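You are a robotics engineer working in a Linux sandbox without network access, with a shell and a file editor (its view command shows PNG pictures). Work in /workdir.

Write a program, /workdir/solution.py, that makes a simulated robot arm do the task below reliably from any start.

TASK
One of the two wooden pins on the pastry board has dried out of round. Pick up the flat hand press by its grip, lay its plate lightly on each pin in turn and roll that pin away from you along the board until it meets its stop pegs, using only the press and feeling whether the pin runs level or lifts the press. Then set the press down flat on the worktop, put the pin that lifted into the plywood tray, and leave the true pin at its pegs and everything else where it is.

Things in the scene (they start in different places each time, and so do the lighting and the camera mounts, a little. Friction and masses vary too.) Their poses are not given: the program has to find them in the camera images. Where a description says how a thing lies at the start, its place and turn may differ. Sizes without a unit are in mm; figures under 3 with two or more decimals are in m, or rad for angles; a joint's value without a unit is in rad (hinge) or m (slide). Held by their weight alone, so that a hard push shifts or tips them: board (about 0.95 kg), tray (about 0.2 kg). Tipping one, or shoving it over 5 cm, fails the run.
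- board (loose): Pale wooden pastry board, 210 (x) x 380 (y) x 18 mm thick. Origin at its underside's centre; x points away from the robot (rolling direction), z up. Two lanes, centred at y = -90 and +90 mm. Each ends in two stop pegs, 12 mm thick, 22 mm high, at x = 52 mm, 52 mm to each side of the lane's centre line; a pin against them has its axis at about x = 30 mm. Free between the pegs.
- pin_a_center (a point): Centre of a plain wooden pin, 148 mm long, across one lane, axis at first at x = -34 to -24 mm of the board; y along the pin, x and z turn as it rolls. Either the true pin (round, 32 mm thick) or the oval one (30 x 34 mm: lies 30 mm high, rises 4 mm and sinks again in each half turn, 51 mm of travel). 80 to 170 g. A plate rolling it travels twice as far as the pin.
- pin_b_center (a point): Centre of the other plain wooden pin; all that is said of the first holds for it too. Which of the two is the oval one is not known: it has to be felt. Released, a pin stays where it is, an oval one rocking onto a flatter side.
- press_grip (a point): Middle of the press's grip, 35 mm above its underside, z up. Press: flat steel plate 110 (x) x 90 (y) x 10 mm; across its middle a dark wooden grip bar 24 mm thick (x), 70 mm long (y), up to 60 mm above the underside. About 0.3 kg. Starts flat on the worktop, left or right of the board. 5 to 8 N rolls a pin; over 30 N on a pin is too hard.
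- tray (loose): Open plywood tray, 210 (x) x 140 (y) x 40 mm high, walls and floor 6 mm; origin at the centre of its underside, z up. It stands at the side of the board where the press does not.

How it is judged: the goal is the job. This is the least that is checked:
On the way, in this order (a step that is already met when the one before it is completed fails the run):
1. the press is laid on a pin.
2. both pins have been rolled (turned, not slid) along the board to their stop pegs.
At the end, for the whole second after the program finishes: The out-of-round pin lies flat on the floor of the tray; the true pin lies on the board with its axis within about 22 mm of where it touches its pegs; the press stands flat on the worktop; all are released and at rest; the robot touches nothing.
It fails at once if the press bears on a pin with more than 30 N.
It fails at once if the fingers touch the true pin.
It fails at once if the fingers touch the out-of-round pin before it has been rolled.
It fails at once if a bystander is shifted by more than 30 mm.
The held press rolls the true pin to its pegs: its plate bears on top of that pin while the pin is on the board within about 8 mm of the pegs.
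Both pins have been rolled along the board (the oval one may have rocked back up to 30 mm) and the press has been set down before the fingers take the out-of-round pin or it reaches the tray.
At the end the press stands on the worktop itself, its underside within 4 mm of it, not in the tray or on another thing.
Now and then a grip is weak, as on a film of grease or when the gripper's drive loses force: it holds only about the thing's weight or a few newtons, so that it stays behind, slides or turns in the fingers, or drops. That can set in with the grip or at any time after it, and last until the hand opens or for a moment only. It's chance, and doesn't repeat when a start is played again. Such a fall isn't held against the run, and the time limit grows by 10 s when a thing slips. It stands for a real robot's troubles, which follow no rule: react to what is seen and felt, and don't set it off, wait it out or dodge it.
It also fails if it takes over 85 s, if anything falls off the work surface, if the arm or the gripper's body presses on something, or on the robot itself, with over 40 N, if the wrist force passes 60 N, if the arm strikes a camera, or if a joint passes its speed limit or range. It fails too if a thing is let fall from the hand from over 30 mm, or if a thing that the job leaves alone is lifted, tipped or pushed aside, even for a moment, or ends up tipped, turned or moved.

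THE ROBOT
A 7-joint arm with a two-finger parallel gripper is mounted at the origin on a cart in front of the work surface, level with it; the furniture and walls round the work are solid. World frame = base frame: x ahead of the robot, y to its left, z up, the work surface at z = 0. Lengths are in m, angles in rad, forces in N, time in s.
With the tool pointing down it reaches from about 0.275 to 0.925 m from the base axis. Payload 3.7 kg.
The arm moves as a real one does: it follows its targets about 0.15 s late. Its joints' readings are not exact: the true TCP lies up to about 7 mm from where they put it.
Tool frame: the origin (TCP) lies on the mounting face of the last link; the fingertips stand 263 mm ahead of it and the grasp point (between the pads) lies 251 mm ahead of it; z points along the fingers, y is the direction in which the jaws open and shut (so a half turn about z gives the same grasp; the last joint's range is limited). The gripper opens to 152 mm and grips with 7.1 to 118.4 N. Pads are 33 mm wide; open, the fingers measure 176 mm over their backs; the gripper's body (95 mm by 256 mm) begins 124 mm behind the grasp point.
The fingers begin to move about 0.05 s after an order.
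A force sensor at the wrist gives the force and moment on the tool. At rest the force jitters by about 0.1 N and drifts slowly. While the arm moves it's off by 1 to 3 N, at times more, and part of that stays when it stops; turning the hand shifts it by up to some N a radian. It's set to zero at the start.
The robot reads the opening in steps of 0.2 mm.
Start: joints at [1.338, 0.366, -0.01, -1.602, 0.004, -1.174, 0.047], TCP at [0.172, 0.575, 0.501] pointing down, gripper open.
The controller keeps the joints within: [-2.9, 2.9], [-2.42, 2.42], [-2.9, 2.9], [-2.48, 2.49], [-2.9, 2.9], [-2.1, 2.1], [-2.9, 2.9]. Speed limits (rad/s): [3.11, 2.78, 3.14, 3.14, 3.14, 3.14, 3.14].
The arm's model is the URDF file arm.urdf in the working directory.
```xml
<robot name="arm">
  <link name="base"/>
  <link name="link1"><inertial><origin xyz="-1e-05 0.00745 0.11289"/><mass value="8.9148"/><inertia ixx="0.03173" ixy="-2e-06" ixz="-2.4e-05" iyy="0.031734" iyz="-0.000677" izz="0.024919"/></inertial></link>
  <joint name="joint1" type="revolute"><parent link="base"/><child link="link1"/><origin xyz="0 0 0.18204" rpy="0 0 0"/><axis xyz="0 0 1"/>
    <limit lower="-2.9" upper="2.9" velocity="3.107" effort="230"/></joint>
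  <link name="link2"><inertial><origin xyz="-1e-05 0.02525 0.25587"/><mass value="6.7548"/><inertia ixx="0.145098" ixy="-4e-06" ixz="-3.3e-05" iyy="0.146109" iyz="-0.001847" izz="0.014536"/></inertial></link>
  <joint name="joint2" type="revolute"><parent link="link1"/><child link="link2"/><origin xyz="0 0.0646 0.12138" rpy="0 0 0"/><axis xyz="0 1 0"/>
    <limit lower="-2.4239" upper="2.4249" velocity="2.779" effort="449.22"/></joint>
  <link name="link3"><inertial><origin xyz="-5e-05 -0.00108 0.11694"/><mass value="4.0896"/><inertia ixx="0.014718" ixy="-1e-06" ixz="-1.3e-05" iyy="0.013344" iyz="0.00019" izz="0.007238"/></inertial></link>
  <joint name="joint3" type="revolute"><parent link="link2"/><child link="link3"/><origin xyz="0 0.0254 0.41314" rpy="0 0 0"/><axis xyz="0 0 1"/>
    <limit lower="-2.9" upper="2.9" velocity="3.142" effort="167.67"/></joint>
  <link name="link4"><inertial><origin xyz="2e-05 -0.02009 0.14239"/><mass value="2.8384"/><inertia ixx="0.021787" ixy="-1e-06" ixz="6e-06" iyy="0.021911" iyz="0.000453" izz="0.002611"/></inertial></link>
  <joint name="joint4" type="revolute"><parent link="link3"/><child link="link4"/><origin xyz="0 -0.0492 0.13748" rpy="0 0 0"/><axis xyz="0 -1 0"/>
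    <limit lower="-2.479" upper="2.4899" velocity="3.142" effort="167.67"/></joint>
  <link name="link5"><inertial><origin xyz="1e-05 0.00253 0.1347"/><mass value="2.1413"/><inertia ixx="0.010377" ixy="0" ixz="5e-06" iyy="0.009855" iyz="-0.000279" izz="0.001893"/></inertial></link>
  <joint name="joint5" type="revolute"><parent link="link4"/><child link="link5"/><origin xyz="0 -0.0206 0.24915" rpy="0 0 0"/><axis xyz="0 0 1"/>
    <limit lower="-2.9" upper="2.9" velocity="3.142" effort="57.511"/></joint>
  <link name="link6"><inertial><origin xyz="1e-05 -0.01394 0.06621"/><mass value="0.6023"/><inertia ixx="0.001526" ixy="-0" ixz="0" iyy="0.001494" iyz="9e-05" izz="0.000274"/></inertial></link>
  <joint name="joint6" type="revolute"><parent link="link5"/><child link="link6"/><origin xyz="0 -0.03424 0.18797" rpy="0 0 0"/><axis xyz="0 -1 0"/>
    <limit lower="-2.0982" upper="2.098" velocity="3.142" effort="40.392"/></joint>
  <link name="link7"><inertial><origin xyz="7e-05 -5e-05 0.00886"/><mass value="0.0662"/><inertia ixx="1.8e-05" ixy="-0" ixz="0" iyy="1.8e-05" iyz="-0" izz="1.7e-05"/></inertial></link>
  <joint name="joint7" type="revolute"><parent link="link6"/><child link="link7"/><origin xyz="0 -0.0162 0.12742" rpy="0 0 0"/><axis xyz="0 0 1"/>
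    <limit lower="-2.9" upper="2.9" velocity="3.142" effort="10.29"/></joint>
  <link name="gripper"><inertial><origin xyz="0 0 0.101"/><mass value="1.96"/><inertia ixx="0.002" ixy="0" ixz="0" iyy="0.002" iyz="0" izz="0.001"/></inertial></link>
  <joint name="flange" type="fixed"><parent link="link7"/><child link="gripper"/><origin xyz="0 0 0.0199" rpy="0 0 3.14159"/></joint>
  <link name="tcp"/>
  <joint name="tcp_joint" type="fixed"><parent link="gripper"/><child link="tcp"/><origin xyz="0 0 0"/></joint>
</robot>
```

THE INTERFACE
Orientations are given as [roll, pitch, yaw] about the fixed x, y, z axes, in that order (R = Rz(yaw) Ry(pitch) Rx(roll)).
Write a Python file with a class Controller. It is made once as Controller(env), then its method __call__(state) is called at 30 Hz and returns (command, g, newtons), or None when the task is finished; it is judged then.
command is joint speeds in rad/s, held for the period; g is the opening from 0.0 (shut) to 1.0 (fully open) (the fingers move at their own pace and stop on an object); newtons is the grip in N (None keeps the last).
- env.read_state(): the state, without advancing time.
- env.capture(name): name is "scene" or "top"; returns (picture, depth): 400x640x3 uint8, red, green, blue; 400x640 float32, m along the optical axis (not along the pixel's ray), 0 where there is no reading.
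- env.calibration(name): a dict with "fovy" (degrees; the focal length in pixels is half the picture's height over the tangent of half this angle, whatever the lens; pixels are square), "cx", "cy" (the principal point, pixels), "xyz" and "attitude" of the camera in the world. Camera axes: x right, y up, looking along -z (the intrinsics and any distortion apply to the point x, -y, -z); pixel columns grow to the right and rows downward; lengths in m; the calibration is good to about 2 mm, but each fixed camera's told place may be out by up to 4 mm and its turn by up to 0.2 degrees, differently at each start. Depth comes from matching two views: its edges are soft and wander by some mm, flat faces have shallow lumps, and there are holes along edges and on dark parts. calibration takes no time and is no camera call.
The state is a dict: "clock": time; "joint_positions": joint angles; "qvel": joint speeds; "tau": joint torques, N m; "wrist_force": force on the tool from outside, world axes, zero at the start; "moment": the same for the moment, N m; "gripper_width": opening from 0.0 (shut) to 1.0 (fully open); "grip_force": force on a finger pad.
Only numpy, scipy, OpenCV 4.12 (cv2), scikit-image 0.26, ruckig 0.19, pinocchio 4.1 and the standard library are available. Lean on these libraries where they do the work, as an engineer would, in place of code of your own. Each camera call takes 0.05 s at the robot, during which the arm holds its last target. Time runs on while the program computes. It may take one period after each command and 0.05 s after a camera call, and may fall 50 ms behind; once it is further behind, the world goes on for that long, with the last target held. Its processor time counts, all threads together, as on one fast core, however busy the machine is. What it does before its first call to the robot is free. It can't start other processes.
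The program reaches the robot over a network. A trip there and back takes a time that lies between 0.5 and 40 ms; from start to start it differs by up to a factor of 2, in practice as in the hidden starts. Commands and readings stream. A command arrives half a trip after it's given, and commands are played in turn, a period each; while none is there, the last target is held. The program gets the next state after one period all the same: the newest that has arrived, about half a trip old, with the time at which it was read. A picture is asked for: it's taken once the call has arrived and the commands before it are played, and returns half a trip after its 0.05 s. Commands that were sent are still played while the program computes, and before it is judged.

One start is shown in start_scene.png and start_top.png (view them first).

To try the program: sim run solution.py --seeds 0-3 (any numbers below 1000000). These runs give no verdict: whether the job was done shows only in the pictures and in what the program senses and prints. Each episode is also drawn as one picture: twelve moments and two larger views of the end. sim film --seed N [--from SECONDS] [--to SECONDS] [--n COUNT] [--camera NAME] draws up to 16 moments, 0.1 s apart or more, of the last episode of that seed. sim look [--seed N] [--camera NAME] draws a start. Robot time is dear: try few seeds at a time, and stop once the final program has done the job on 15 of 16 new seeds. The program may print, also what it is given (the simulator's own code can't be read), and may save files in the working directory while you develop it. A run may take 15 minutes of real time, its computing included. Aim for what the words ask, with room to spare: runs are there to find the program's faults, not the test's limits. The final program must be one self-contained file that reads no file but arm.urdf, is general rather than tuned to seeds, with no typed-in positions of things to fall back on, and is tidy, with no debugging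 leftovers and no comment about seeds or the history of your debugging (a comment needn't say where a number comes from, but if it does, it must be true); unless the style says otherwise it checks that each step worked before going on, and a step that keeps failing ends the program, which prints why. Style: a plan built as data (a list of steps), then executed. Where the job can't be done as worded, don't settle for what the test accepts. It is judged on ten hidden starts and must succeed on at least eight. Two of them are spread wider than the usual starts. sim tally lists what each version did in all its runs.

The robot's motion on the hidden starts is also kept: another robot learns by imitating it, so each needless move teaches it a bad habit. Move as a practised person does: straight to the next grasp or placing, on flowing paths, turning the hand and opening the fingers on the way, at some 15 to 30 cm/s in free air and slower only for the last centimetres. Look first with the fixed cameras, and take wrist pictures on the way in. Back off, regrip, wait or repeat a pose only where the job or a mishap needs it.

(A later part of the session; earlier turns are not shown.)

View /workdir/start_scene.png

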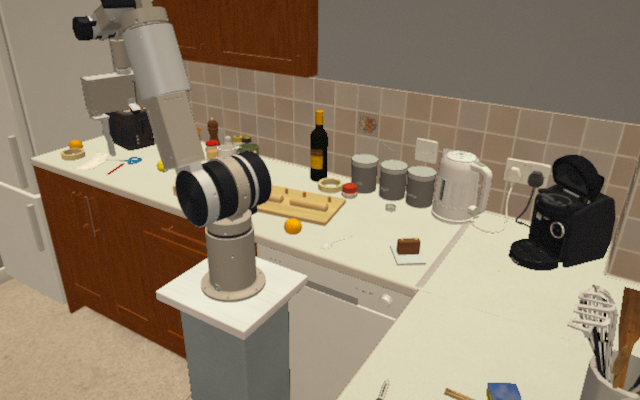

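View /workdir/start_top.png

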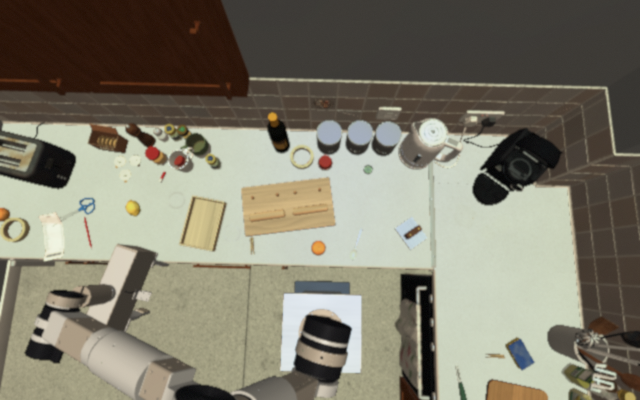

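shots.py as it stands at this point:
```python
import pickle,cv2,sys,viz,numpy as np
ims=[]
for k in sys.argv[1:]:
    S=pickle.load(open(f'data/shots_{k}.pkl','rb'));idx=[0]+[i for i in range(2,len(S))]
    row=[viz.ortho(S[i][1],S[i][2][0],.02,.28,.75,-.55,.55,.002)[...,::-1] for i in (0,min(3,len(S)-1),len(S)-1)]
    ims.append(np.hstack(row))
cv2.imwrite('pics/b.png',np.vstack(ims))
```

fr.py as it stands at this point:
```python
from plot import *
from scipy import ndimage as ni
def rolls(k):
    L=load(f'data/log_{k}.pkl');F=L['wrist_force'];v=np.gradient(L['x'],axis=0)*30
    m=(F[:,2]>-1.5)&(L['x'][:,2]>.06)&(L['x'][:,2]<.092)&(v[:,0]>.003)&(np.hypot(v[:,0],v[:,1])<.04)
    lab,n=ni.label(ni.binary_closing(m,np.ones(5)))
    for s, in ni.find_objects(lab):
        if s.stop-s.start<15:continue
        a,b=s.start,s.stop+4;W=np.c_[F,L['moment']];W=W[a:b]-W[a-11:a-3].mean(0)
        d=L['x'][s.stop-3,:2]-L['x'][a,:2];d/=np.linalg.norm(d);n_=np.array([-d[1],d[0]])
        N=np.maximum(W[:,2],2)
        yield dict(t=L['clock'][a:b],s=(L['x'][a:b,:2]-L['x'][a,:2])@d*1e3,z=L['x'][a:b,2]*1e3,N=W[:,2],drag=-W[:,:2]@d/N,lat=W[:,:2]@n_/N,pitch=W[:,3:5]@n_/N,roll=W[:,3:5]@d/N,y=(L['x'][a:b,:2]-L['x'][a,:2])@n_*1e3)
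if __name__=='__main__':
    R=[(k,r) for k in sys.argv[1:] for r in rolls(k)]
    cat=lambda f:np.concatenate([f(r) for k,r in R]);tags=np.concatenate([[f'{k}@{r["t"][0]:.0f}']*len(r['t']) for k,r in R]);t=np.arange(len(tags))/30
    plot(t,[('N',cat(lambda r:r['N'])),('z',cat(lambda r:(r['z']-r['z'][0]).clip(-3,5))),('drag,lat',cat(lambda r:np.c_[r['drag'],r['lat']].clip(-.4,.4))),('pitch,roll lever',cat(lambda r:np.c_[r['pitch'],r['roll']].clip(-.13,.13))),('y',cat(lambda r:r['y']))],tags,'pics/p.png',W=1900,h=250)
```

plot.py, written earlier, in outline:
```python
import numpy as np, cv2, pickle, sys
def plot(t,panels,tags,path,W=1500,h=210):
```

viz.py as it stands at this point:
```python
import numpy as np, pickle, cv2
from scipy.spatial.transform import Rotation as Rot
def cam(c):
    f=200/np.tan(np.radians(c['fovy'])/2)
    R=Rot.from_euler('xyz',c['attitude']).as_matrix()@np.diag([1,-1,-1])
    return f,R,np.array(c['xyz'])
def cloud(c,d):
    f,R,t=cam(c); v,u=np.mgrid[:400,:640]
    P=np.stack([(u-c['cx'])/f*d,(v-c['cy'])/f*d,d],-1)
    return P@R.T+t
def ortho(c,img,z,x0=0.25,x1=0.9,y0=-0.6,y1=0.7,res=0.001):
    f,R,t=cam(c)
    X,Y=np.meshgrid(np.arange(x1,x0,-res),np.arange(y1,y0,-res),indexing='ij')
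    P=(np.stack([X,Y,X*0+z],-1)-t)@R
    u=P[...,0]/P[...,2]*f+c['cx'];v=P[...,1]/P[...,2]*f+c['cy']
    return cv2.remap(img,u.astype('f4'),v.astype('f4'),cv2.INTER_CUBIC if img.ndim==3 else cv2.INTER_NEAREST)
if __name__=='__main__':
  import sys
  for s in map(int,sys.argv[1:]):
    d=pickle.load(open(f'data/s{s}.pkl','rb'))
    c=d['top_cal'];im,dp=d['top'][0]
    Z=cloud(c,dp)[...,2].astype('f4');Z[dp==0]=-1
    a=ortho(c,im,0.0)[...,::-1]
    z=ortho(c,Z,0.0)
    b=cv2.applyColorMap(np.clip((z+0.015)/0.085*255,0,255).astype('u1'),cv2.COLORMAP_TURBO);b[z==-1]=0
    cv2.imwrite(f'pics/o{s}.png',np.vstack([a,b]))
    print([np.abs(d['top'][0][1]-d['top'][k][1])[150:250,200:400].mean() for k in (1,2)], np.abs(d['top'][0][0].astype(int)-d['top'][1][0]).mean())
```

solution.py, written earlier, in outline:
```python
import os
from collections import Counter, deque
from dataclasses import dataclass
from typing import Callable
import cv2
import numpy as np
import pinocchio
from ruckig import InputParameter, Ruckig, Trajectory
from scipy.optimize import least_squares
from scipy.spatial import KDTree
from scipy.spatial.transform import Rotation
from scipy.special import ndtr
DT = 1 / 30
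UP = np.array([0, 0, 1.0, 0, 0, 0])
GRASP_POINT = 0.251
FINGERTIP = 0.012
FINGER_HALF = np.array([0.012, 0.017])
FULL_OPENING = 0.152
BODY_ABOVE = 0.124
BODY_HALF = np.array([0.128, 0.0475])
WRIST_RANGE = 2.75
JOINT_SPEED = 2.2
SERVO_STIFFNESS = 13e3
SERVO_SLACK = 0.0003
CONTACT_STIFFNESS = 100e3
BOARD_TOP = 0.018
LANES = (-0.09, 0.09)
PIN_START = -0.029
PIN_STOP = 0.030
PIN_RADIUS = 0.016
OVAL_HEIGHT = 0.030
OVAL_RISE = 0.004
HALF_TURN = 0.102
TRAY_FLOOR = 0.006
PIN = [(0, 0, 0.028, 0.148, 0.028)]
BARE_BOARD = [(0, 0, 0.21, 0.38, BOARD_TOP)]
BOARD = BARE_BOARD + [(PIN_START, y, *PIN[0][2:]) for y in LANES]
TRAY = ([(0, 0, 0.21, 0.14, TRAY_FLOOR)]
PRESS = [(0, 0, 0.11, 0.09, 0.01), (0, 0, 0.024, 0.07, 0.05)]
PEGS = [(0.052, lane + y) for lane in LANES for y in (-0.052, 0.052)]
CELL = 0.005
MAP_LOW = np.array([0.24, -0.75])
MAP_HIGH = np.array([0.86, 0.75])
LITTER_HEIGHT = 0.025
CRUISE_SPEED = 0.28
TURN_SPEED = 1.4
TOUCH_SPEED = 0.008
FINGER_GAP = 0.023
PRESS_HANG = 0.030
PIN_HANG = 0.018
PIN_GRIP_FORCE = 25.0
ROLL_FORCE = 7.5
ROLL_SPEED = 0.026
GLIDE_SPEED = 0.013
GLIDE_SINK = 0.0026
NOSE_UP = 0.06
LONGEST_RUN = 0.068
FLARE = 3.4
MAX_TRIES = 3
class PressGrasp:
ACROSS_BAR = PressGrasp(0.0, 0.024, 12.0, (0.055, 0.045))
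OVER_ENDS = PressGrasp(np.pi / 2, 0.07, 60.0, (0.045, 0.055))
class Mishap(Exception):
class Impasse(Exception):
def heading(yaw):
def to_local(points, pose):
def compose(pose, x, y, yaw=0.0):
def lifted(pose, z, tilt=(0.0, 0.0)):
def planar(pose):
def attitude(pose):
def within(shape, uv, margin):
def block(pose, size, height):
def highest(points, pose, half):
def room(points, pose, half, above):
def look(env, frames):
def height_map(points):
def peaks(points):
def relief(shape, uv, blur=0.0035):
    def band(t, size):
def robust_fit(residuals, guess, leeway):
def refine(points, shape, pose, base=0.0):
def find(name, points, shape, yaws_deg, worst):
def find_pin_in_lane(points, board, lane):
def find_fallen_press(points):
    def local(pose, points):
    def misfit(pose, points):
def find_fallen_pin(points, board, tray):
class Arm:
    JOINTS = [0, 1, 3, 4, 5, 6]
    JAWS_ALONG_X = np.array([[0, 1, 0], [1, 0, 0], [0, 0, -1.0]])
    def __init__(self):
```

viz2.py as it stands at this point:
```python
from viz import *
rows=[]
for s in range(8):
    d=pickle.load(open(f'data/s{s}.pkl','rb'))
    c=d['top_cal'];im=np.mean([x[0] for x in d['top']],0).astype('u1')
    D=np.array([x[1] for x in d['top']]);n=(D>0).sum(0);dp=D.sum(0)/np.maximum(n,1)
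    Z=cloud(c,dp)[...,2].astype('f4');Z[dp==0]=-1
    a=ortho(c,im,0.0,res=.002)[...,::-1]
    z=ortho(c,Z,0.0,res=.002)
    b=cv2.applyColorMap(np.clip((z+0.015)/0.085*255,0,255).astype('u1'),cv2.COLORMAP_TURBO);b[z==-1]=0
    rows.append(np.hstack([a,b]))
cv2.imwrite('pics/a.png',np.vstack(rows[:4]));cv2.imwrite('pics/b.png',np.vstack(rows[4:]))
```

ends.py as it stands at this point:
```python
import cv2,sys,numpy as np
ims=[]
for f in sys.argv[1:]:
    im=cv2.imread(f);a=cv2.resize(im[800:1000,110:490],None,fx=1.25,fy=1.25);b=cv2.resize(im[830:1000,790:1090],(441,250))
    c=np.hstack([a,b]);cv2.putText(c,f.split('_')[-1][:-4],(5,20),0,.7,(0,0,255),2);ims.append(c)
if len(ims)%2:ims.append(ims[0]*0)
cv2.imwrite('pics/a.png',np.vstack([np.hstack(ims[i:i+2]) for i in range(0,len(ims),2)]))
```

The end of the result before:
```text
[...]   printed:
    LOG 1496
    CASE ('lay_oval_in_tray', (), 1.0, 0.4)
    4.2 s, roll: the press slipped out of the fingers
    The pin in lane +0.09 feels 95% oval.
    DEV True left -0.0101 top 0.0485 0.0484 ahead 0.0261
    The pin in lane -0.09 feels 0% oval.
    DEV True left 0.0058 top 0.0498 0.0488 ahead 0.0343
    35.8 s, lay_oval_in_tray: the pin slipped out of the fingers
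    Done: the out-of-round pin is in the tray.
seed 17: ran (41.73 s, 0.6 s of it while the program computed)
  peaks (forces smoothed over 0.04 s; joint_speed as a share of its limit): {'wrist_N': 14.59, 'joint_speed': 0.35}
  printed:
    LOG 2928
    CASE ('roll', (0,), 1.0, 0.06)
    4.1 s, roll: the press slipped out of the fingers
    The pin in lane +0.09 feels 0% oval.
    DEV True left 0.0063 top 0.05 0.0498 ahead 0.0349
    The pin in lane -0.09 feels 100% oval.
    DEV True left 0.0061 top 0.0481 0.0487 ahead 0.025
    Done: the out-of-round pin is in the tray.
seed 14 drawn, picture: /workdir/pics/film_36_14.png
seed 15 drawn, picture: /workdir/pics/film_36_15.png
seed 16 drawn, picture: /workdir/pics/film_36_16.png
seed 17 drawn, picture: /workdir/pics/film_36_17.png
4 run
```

```bash
cd /workdir; python3 plot.py data/log_1375.pkl 19 56 pics/q.png; cat > shots.py <<'E'
import pickle,cv2,sys,viz,numpy as np
ims=[]
for k in sys.argv[1:]:
    S=pickle.load(open(f'data/shots_{k}.pkl','rb'))
    idx=([0]+list(range(3,len(S),2))+[len(S)-1]*3)[:4]
    ims.append(np.hstack([viz.ortho(S[i][1],S[i][2][0],.02,.28,.75,-.5,.5,.0021)[...,::-1] for i in idx]))
cv2.imwrite('pics/b.png',np.vstack(ims))
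E
python3 shots.py 5139 1375 1496 2928; python3 ends.py pics/film_36_*.png; python3 fr.py 1375 1496
```

View /workdir/pics/q.png

View /workdir/pics/b.png

View /workdir/pics/p.png

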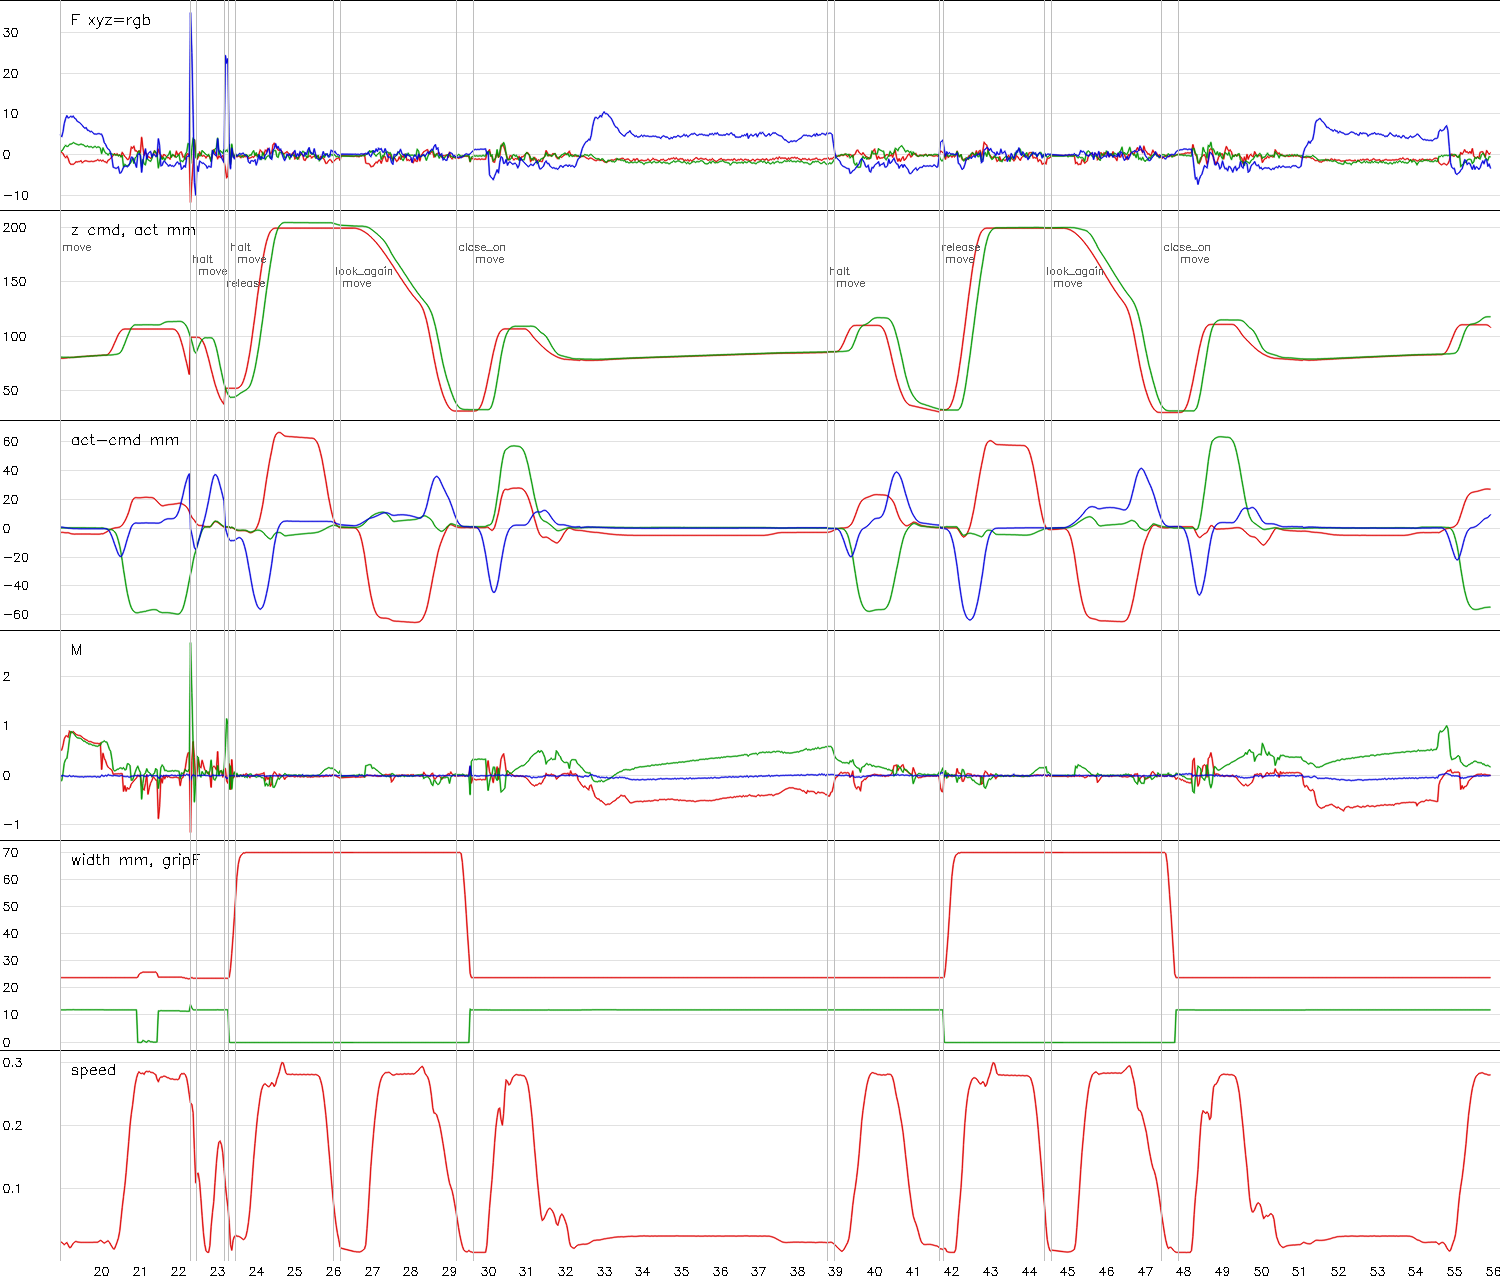

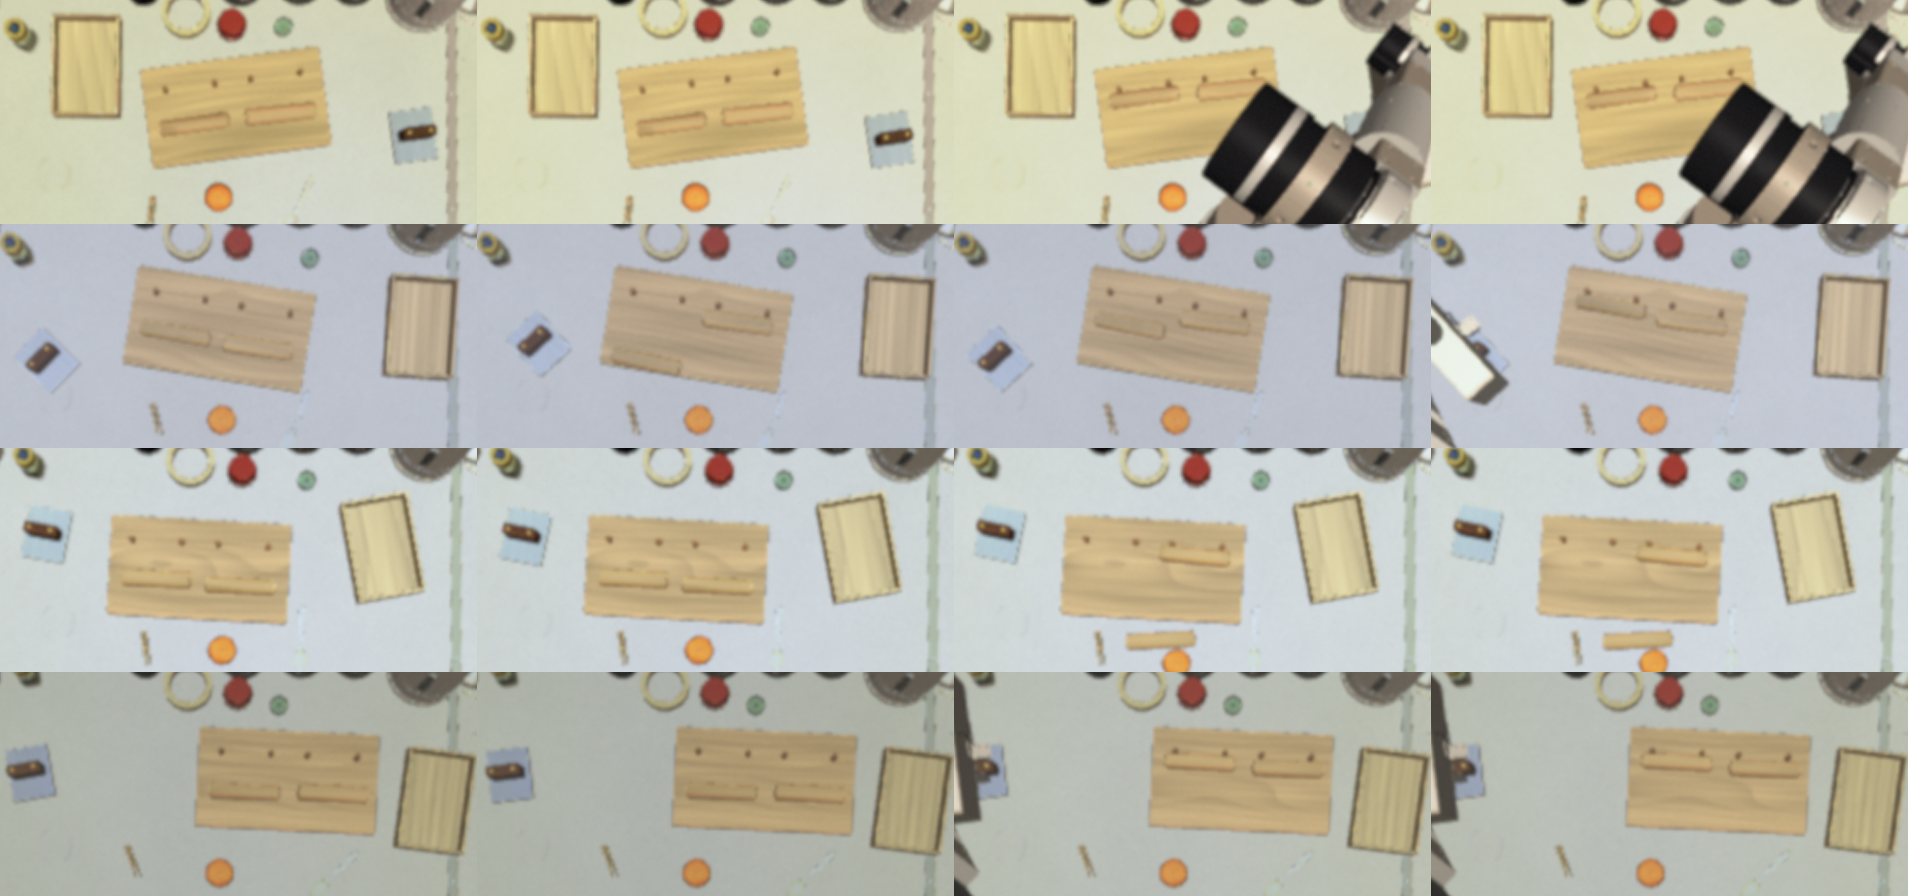

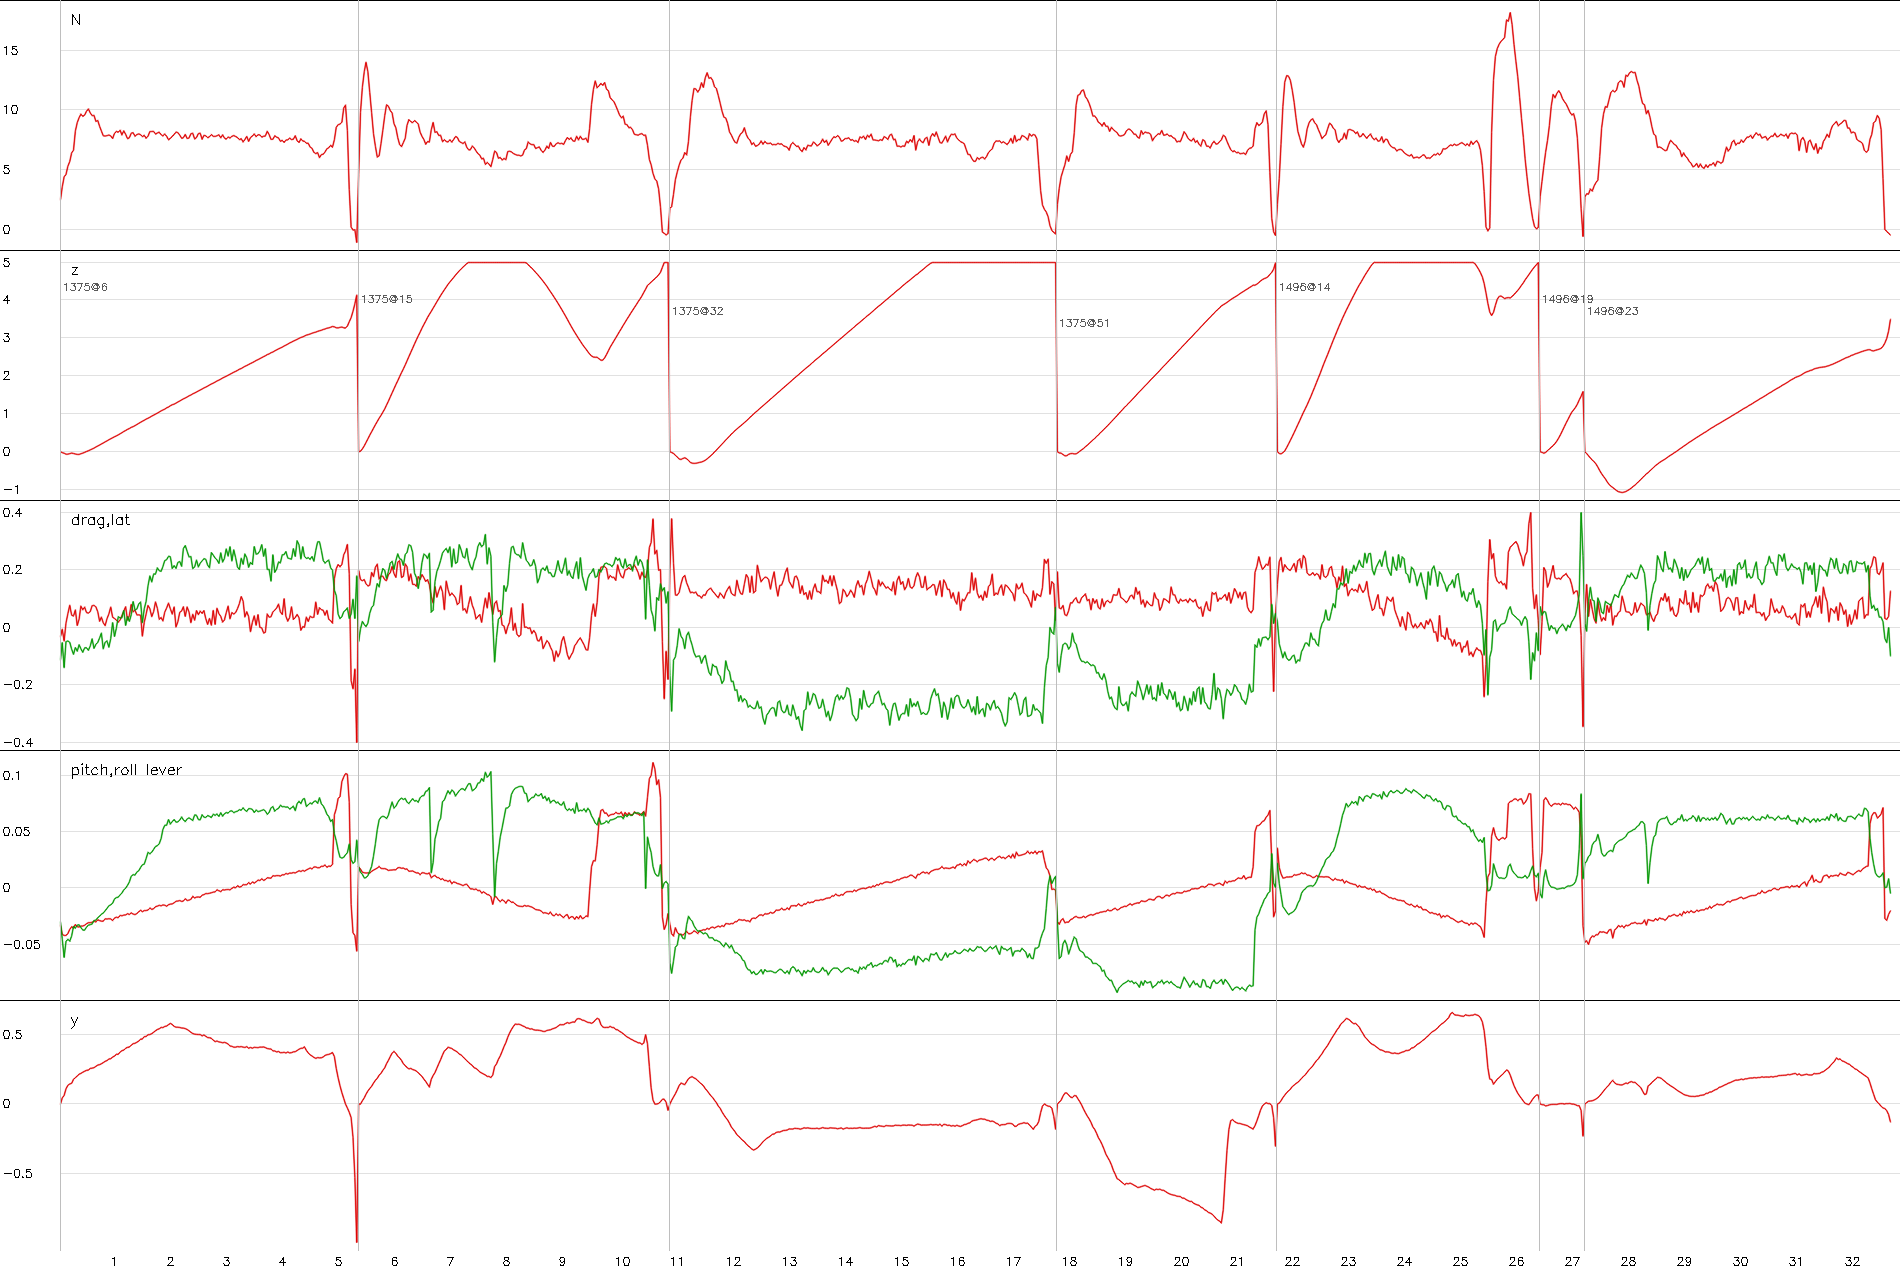

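```bash
cd /workdir; python3 - <<'E'
from plot import *
np.set_printoptions(suppress=True,precision=2,linewidth=200)
for k in('1496','2928'):
    L=load(f'data/log_{k}.pkl',2.6,4.4);print(k)
    for i in range(0,len(L['clock'])):print(f"{L['clock'][i]:.2f}",L['tag'][i],L['x'][i]*1e3,round(L['gripper_width'][i]*152,1),round(L['grip_force'][i],1),L['wrist_force'][i])
E
```

```text
1496
2.61 move [562.46 411.64 103.23] 70.0 0.0 [ 1.2  -0.35  0.54]
2.64 move [565.46 410.43  95.93] 70.0 0.0 [ 0.06 -0.62 -0.27]
2.67 move [568.02 409.79  88.85] 70.0 0.0 [ 0.88 -0.58 -0.62]
2.71 move [570.34 409.76  82.2 ] 70.0 0.0 [ 0.94 -0.55 -0.97]
2.74 move [572.31 410.35  76.11] 70.0 0.0 [ 0.07 -0.54 -1.06]
2.77 move [573.84 411.37  70.57] 70.0 0.0 [ 1.25  1.51 -0.89]
2.81 move [574.72 411.99  65.29] 70.0 0.0 [ 1.4   1.32 -1.35]
2.84 move [574.8  412.16  60.23] 70.0 0.0 [-0.19  1.11 -1.48]
2.88 move [574.41 412.    55.51] 70.0 0.0 [ 0.45  0.78 -1.28]
2.91 move [573.9  411.65  51.19] 70.0 0.0 [ 1.54  0.37 -0.57]
2.94 move [573.37 411.31  47.34] 70.0 0.0 [ 0.53  0.15 -0.32]
2.98 move [572.94 411.01  43.95] 70.0 0.0 [-0.53  0.09 -0.23]
3.01 move [572.61 410.78  41.03] 70.0 0.0 [-0.24  0.16 -0.83]
3.04 move [572.34 410.61  38.53] 70.0 0.0 [-0.65  0.16 -0.83]
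3.08 move [572.14 410.46  36.46] 70.0 0.0 [-0.36  0.45 -0.41]
3.11 close_on [571.96 410.36  34.79] 70.0 0.0 [-0.16  0.32 -0.57]
3.14 close_on [571.83 410.27  33.53] 70.0 0.0 [ 0.06  0.23 -0.37]
3.17 close_on [571.72 410.19  32.63] 70.0 0.0 [-0.29 -0.41 -0.29]
3.21 close_on [571.65 410.15  32.07] 68.4 0.0 [-0.32 -0.23 -0.19]
3.24 close_on [571.62 410.14  31.76] 63.7 0.0 [-0.26 -0.28 -0.26]
3.27 close_on [571.62 410.15  31.61] 57.7 0.0 [-0.05 -0.08 -0.14]
3.31 close_on [571.63 410.16  31.57] 51.0 0.0 [ 0.08 -0.06 -0.17]
3.34 close_on [571.64 410.17  31.54] 43.7 0.0 [ 0.09 -0.16 -0.1 ]
3.38 close_on [571.63 410.17  31.52] 36.4 0.0 [ 0.06 -0.14 -0.05]
3.41 close_on [571.6  410.15  31.49] 28.9 0.0 [ 0.07 -0.17  0.09]
3.44 close_on [571.53 410.15  31.46] 23.9 11.7 [ 0.44 -0.17  0.96]
3.48 close_on [571.53 410.13  31.45] 23.9 12.0 [0.2  0.02 1.37]
3.51 move [571.52 410.14  31.46] 23.9 12.0 [ 0.25 -0.06  1.23]
3.54 move [571.53 410.14  31.46] 23.9 12.0 [ 0.25 -0.15  1.32]
3.58 move [571.53 410.14  31.46] 23.9 12.0 [ 0.3  -0.01  1.27]
3.61 move [571.52 410.13  31.45] 23.9 12.0 [ 0.18 -0.25  0.9 ]
3.64 move [571.52 410.12  31.45] 23.9 12.0 [ 0.17 -0.18  0.71]
3.67 move [571.52 410.12  31.44] 23.9 12.0 [ 0.12 -0.22  0.78]
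3.71 move [571.51 410.12  31.45] 23.9 12.0 [ 0.15 -0.35  0.69]
3.74 move [571.54 410.09  31.44] 23.9 12.0 [-0.96  1.01  0.96]
3.77 move [571.69 409.89  31.45] 23.9 12.0 [-0.2   0.26  0.62]
3.81 move [571.8  409.72  31.44] 23.9 12.0 [-0.45  0.43  0.53]
3.84 move [571.75 409.46  31.46] 23.9 12.0 [2.31 1.57 0.71]
3.88 move [570.8  408.55  31.53] 23.9 12.0 [ 1.78  1.02 -0.97]
3.91 move [569.09 407.09  32.32] 23.9 12.0 [ 0.03 -0.58 -2.95]
3.94 move [567.29 405.59  34.27] 23.9 12.0 [-0.05 -0.38 -3.4 ]
3.98 move [565.79 404.35  37.57] 23.9 12.0 [-0.9  -1.15 -3.61]
4.01 move [565.04 403.7   42.41] 23.9 12.0 [-0.93 -0.94 -3.68]
4.04 move [564.94 403.53  48.51] 23.9 12.0 [-0.79  0.48 -2.96]
4.08 move [564.96 403.39  55.41] 23.9 12.0 [ 0.18  0.11 -2.2 ]
4.11 move [564.94 403.05  62.84] 23.9 12.0 [-2.08 -0.36 -2.97]
4.14 move [565.43 402.98  71.02] 21.7 0.0 [-2.11 -0.35 -0.75]
4.17 halt [566.12 402.76  79.19] 10.7 0.0 [2.35 0.74 1.43]
4.21 halt [565.49 401.35  86.34] 5.3 0.0 [2.58 1.9  1.93]
4.24 halt [563.29 398.42  92.34] 2.6 0.0 [1.76 2.39 2.6 ]
4.28 halt [559.56 394.1   97.29] 1.2 0.0 [0.98 1.3  1.96]
4.31 halt [554.99 389.02 101.45] 0.6 0.0 [ 0.37 -0.17  1.81]
4.34 move [550.29 383.87 105.02] 0.4 0.0 [-0.25 -0.58  1.27]
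4.38 move [546.31 379.06 108.11] 0.4 0.0 [-2.8  -1.38  0.61]
2928
2.62 move [543.93 448.19  74.74] 70.0 0.0 [0.96 0.61 0.83]
2.66 move [544.81 448.61  68.94] 70.0 0.0 [0.51 0.63 0.34]
2.69 move [544.67 448.7   63.3 ] 70.0 0.0 [-0.65  0.95  0.36]
2.73 move [544.13 448.41  58.02] 70.0 0.0 [ 0.29 -0.05  0.25]
2.76 move [543.5  447.99  53.22] 70.0 0.0 [-0.28 -0.51 -0.33]
2.79 move [542.92 447.58  48.95] 70.0 0.0 [ 0.03  0.04 -0.46]
2.83 move [542.47 447.23  45.23] 70.0 0.0 [-0.05 -0.5  -0.64]
2.86 move [542.12 446.99  42.03] 70.0 0.0 [-0.15 -0.41 -0.37]
2.89 move [541.86 446.8   39.32] 70.0 0.0 [-0.01 -0.26 -0.61]
2.92 move [541.66 446.66  37.07] 70.0 0.0 [-0.11 -0.3  -0.56]
2.96 close_on [541.5  446.55  35.26] 70.0 0.0 [-0.1  -0.39 -0.86]
2.99 close_on [541.37 446.46  33.86] 70.0 0.0 [ 0.35  0.04 -0.51]
3.02 close_on [541.27 446.39  32.87] 70.0 0.0 [ 0.27  0.07 -0.61]
3.06 close_on [541.2  446.35  32.21] 69.2 0.0 [ 0.1   0.11 -0.63]
3.09 close_on [541.17 446.34  31.84] 65.2 0.0 [-0.06  0.24 -0.53]
3.12 close_on [541.19 446.33  31.65] 59.3 0.0 [-0.48  0.83 -0.42]
3.16 close_on [541.39 446.13  31.6 ] 52.6 0.0 [-0.03 -0.07 -0.23]
3.19 close_on [541.56 445.97  31.57] 45.5 0.0 [-0.2   0.38  0.03]
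3.23 close_on [541.71 445.78  31.55] 38.2 0.0 [ 0.01 -0.33 -0.14]
3.26 close_on [541.8  445.63  31.52] 31.0 0.0 [ 0.11  0.11 -0.26]
3.29 close_on [541.87 445.53  31.47] 24.1 12.2 [ 5.17  0.28 -2.65]
3.33 close_on [541.9  445.46  31.46] 23.9 12.0 [ 0.32 -0.21  0.66]
3.36 move [541.92 445.43  31.46] 23.9 12.0 [-0.51  0.14  0.49]
3.39 move [541.92 445.42  31.46] 23.9 12.0 [-0.52  0.18  0.65]
3.42 move [541.93 445.42  31.46] 23.9 12.0 [-0.57  0.43  0.69]
3.46 move [541.93 445.41  31.46] 23.9 12.0 [-0.07 -0.11  0.71]
3.49 move [541.93 445.4   31.46] 23.9 12.0 [-0.24  0.02  0.69]
3.52 move [541.94 445.4   31.46] 23.9 12.0 [-0.25 -0.    0.56]
3.56 move [541.93 445.4   31.46] 23.9 12.0 [-0.25 -0.17  0.64]
3.59 move [541.93 445.4   31.46] 23.9 12.0 [-0.2  -0.2   0.68]
3.62 move [541.93 445.4   31.46] 23.9 12.0 [-0.22 -0.14  0.7 ]
3.66 move [541.93 445.4   31.46] 23.9 12.0 [-0.19 -0.04  0.66]
3.69 move [541.93 445.4   31.46] 23.9 12.0 [-0.2  -0.19  0.65]
3.73 move [541.67 445.17  31.5 ] 23.9 12.0 [2.2  2.41 0.8 ]
3.76 move [540.44 444.1   31.58] 23.9 12.0 [ 1.52  1.58 -3.09]
3.79 move [538.68 442.54  32.54] 23.9 12.0 [ 0.65  0.61 -4.03]
3.83 move [536.94 441.02  34.7 ] 23.9 12.0 [-0.14 -0.01 -4.03]
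3.86 move [535.53 439.8   38.31] 23.9 12.0 [-0.97 -1.16 -3.92]
3.89 move [534.91 439.25  43.47] 23.9 12.0 [-1.06  0.67 -4.68]
3.92 move [535.06 438.9   49.87] 23.9 12.0 [ 0.68  0.45 -3.59]
3.96 move [535.47 438.41  57.05] 23.9 12.0 [-0.09  0.97 -3.11]
3.99 move [535.89 437.46  64.65] 23.9 12.0 [-1.08 -0.7  -3.88]
4.03 move [536.76 436.38  72.83] 18.6 0.0 [-0.4  -0.34 -2.34]
4.06 halt [538.31 435.3   81.28] 9.3 0.0 [1.77 1.41 0.1 ]
4.09 halt [539.23 433.11  88.92] 4.7 0.0 [1.54 2.5  0.74]
4.12 halt [538.96 429.26  95.36] 2.2 0.0 [1.67 2.62 1.39]
4.16 halt [537.71 423.98 100.65] 1.2 0.0 [1.15 1.85 0.95]
4.19 halt [535.84 417.84 105.06] 0.6 0.0 [0.02 0.64 1.18]
4.22 move [533.68 411.48 108.77] 0.4 0.0 [-0.95  0.59  0.93]
4.26 move [531.61 405.53 111.92] 0.4 0.0 [-0.97 -0.94  1.56]
4.29 move [529.81 400.26 114.47] 0.4 0.0 [-1.69 -0.63  1.12]
4.33 move [528.55 395.54 116.33] 0.4 0.0 [-0.44 -1.34  1.26]
4.36 move [527.56 391.92 117.47] 0.4 0.0 [-0.1  -1.41  1.57]
4.39 move [526.76 389.37 117.92] 0.4 0.0 [-0.12 -1.05  1.05]
```

```bash
cd /workdir; python3 - <<'E'
from plot import *
import viz
from solution import Arm
A=Arm();Q=[];C=[]
for k in('5139','1375','2928','9347','4832','6667','2364'):
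    L=load(f'data/log_{k}.pkl');S=pickle.load(open(f'data/shots_{k}.pkl','rb'))
    i=[i for i in np.flatnonzero((L['tag'][1:]=='move')&(L['tag'][:-1]=='release'))][-1]
    if k=='6667': continue
    M=A.placement(L['joint_positions'][i+2]);im,d=S[-1][2];P=viz.cloud(S[-1][1],d)[d>0];q=(P-M.translation)@M.rotation
    Q.append(q);C.append(im[d>0])
for s in range(8):
    d=pickle.load(open(f'data/s{s}.pkl','rb'));M=A.placement(d['state']['joint_positions'])
    for n in('top','scene'):
        im,dp=d[n][0];Q.append((viz.cloud(d[n+'_cal'],dp)[dp>0]-M.translation)@M.rotation);C.append(im[dp>0])
Q=np.vstack(Q);C=np.vstack(C);m=(abs(Q[:,0])<.17)&(abs(Q[:,1])<.17)&(Q[:,2]>-.3)&(Q[:,2]<-.06);Q=Q[m];C=C[m]
def draw(a,b,o):
    im=np.full((700,700,3),255,'u1');im[((Q[:,b]+o)*2000+350).astype(int).clip(0,699),(Q[:,a]*2000+350).astype(int).clip(0,699)]=0
    for g in np.arange(-.3,.2,.05):
        cv2.line(im,(int(g*2000+350),0),(int(g*2000+350),700),(255,180,180));cv2.putText(im,f'{g:.2f}',(int(g*2000+350),12),0,.4,(0,0,255))
        cv2.line(im,(0,int((g+o)*2000+350)),(700,int((g+o)*2000+350)),(255,180,180));cv2.putText(im,f'{g:.2f}',(0,int((g+o)*2000+350)),0,.4,(0,0,255))
    return im
cv2.imwrite('pics/a.png',np.hstack([draw(0,1,0),draw(0,2,.15)]))
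E
```

View /workdir/pics/a.png

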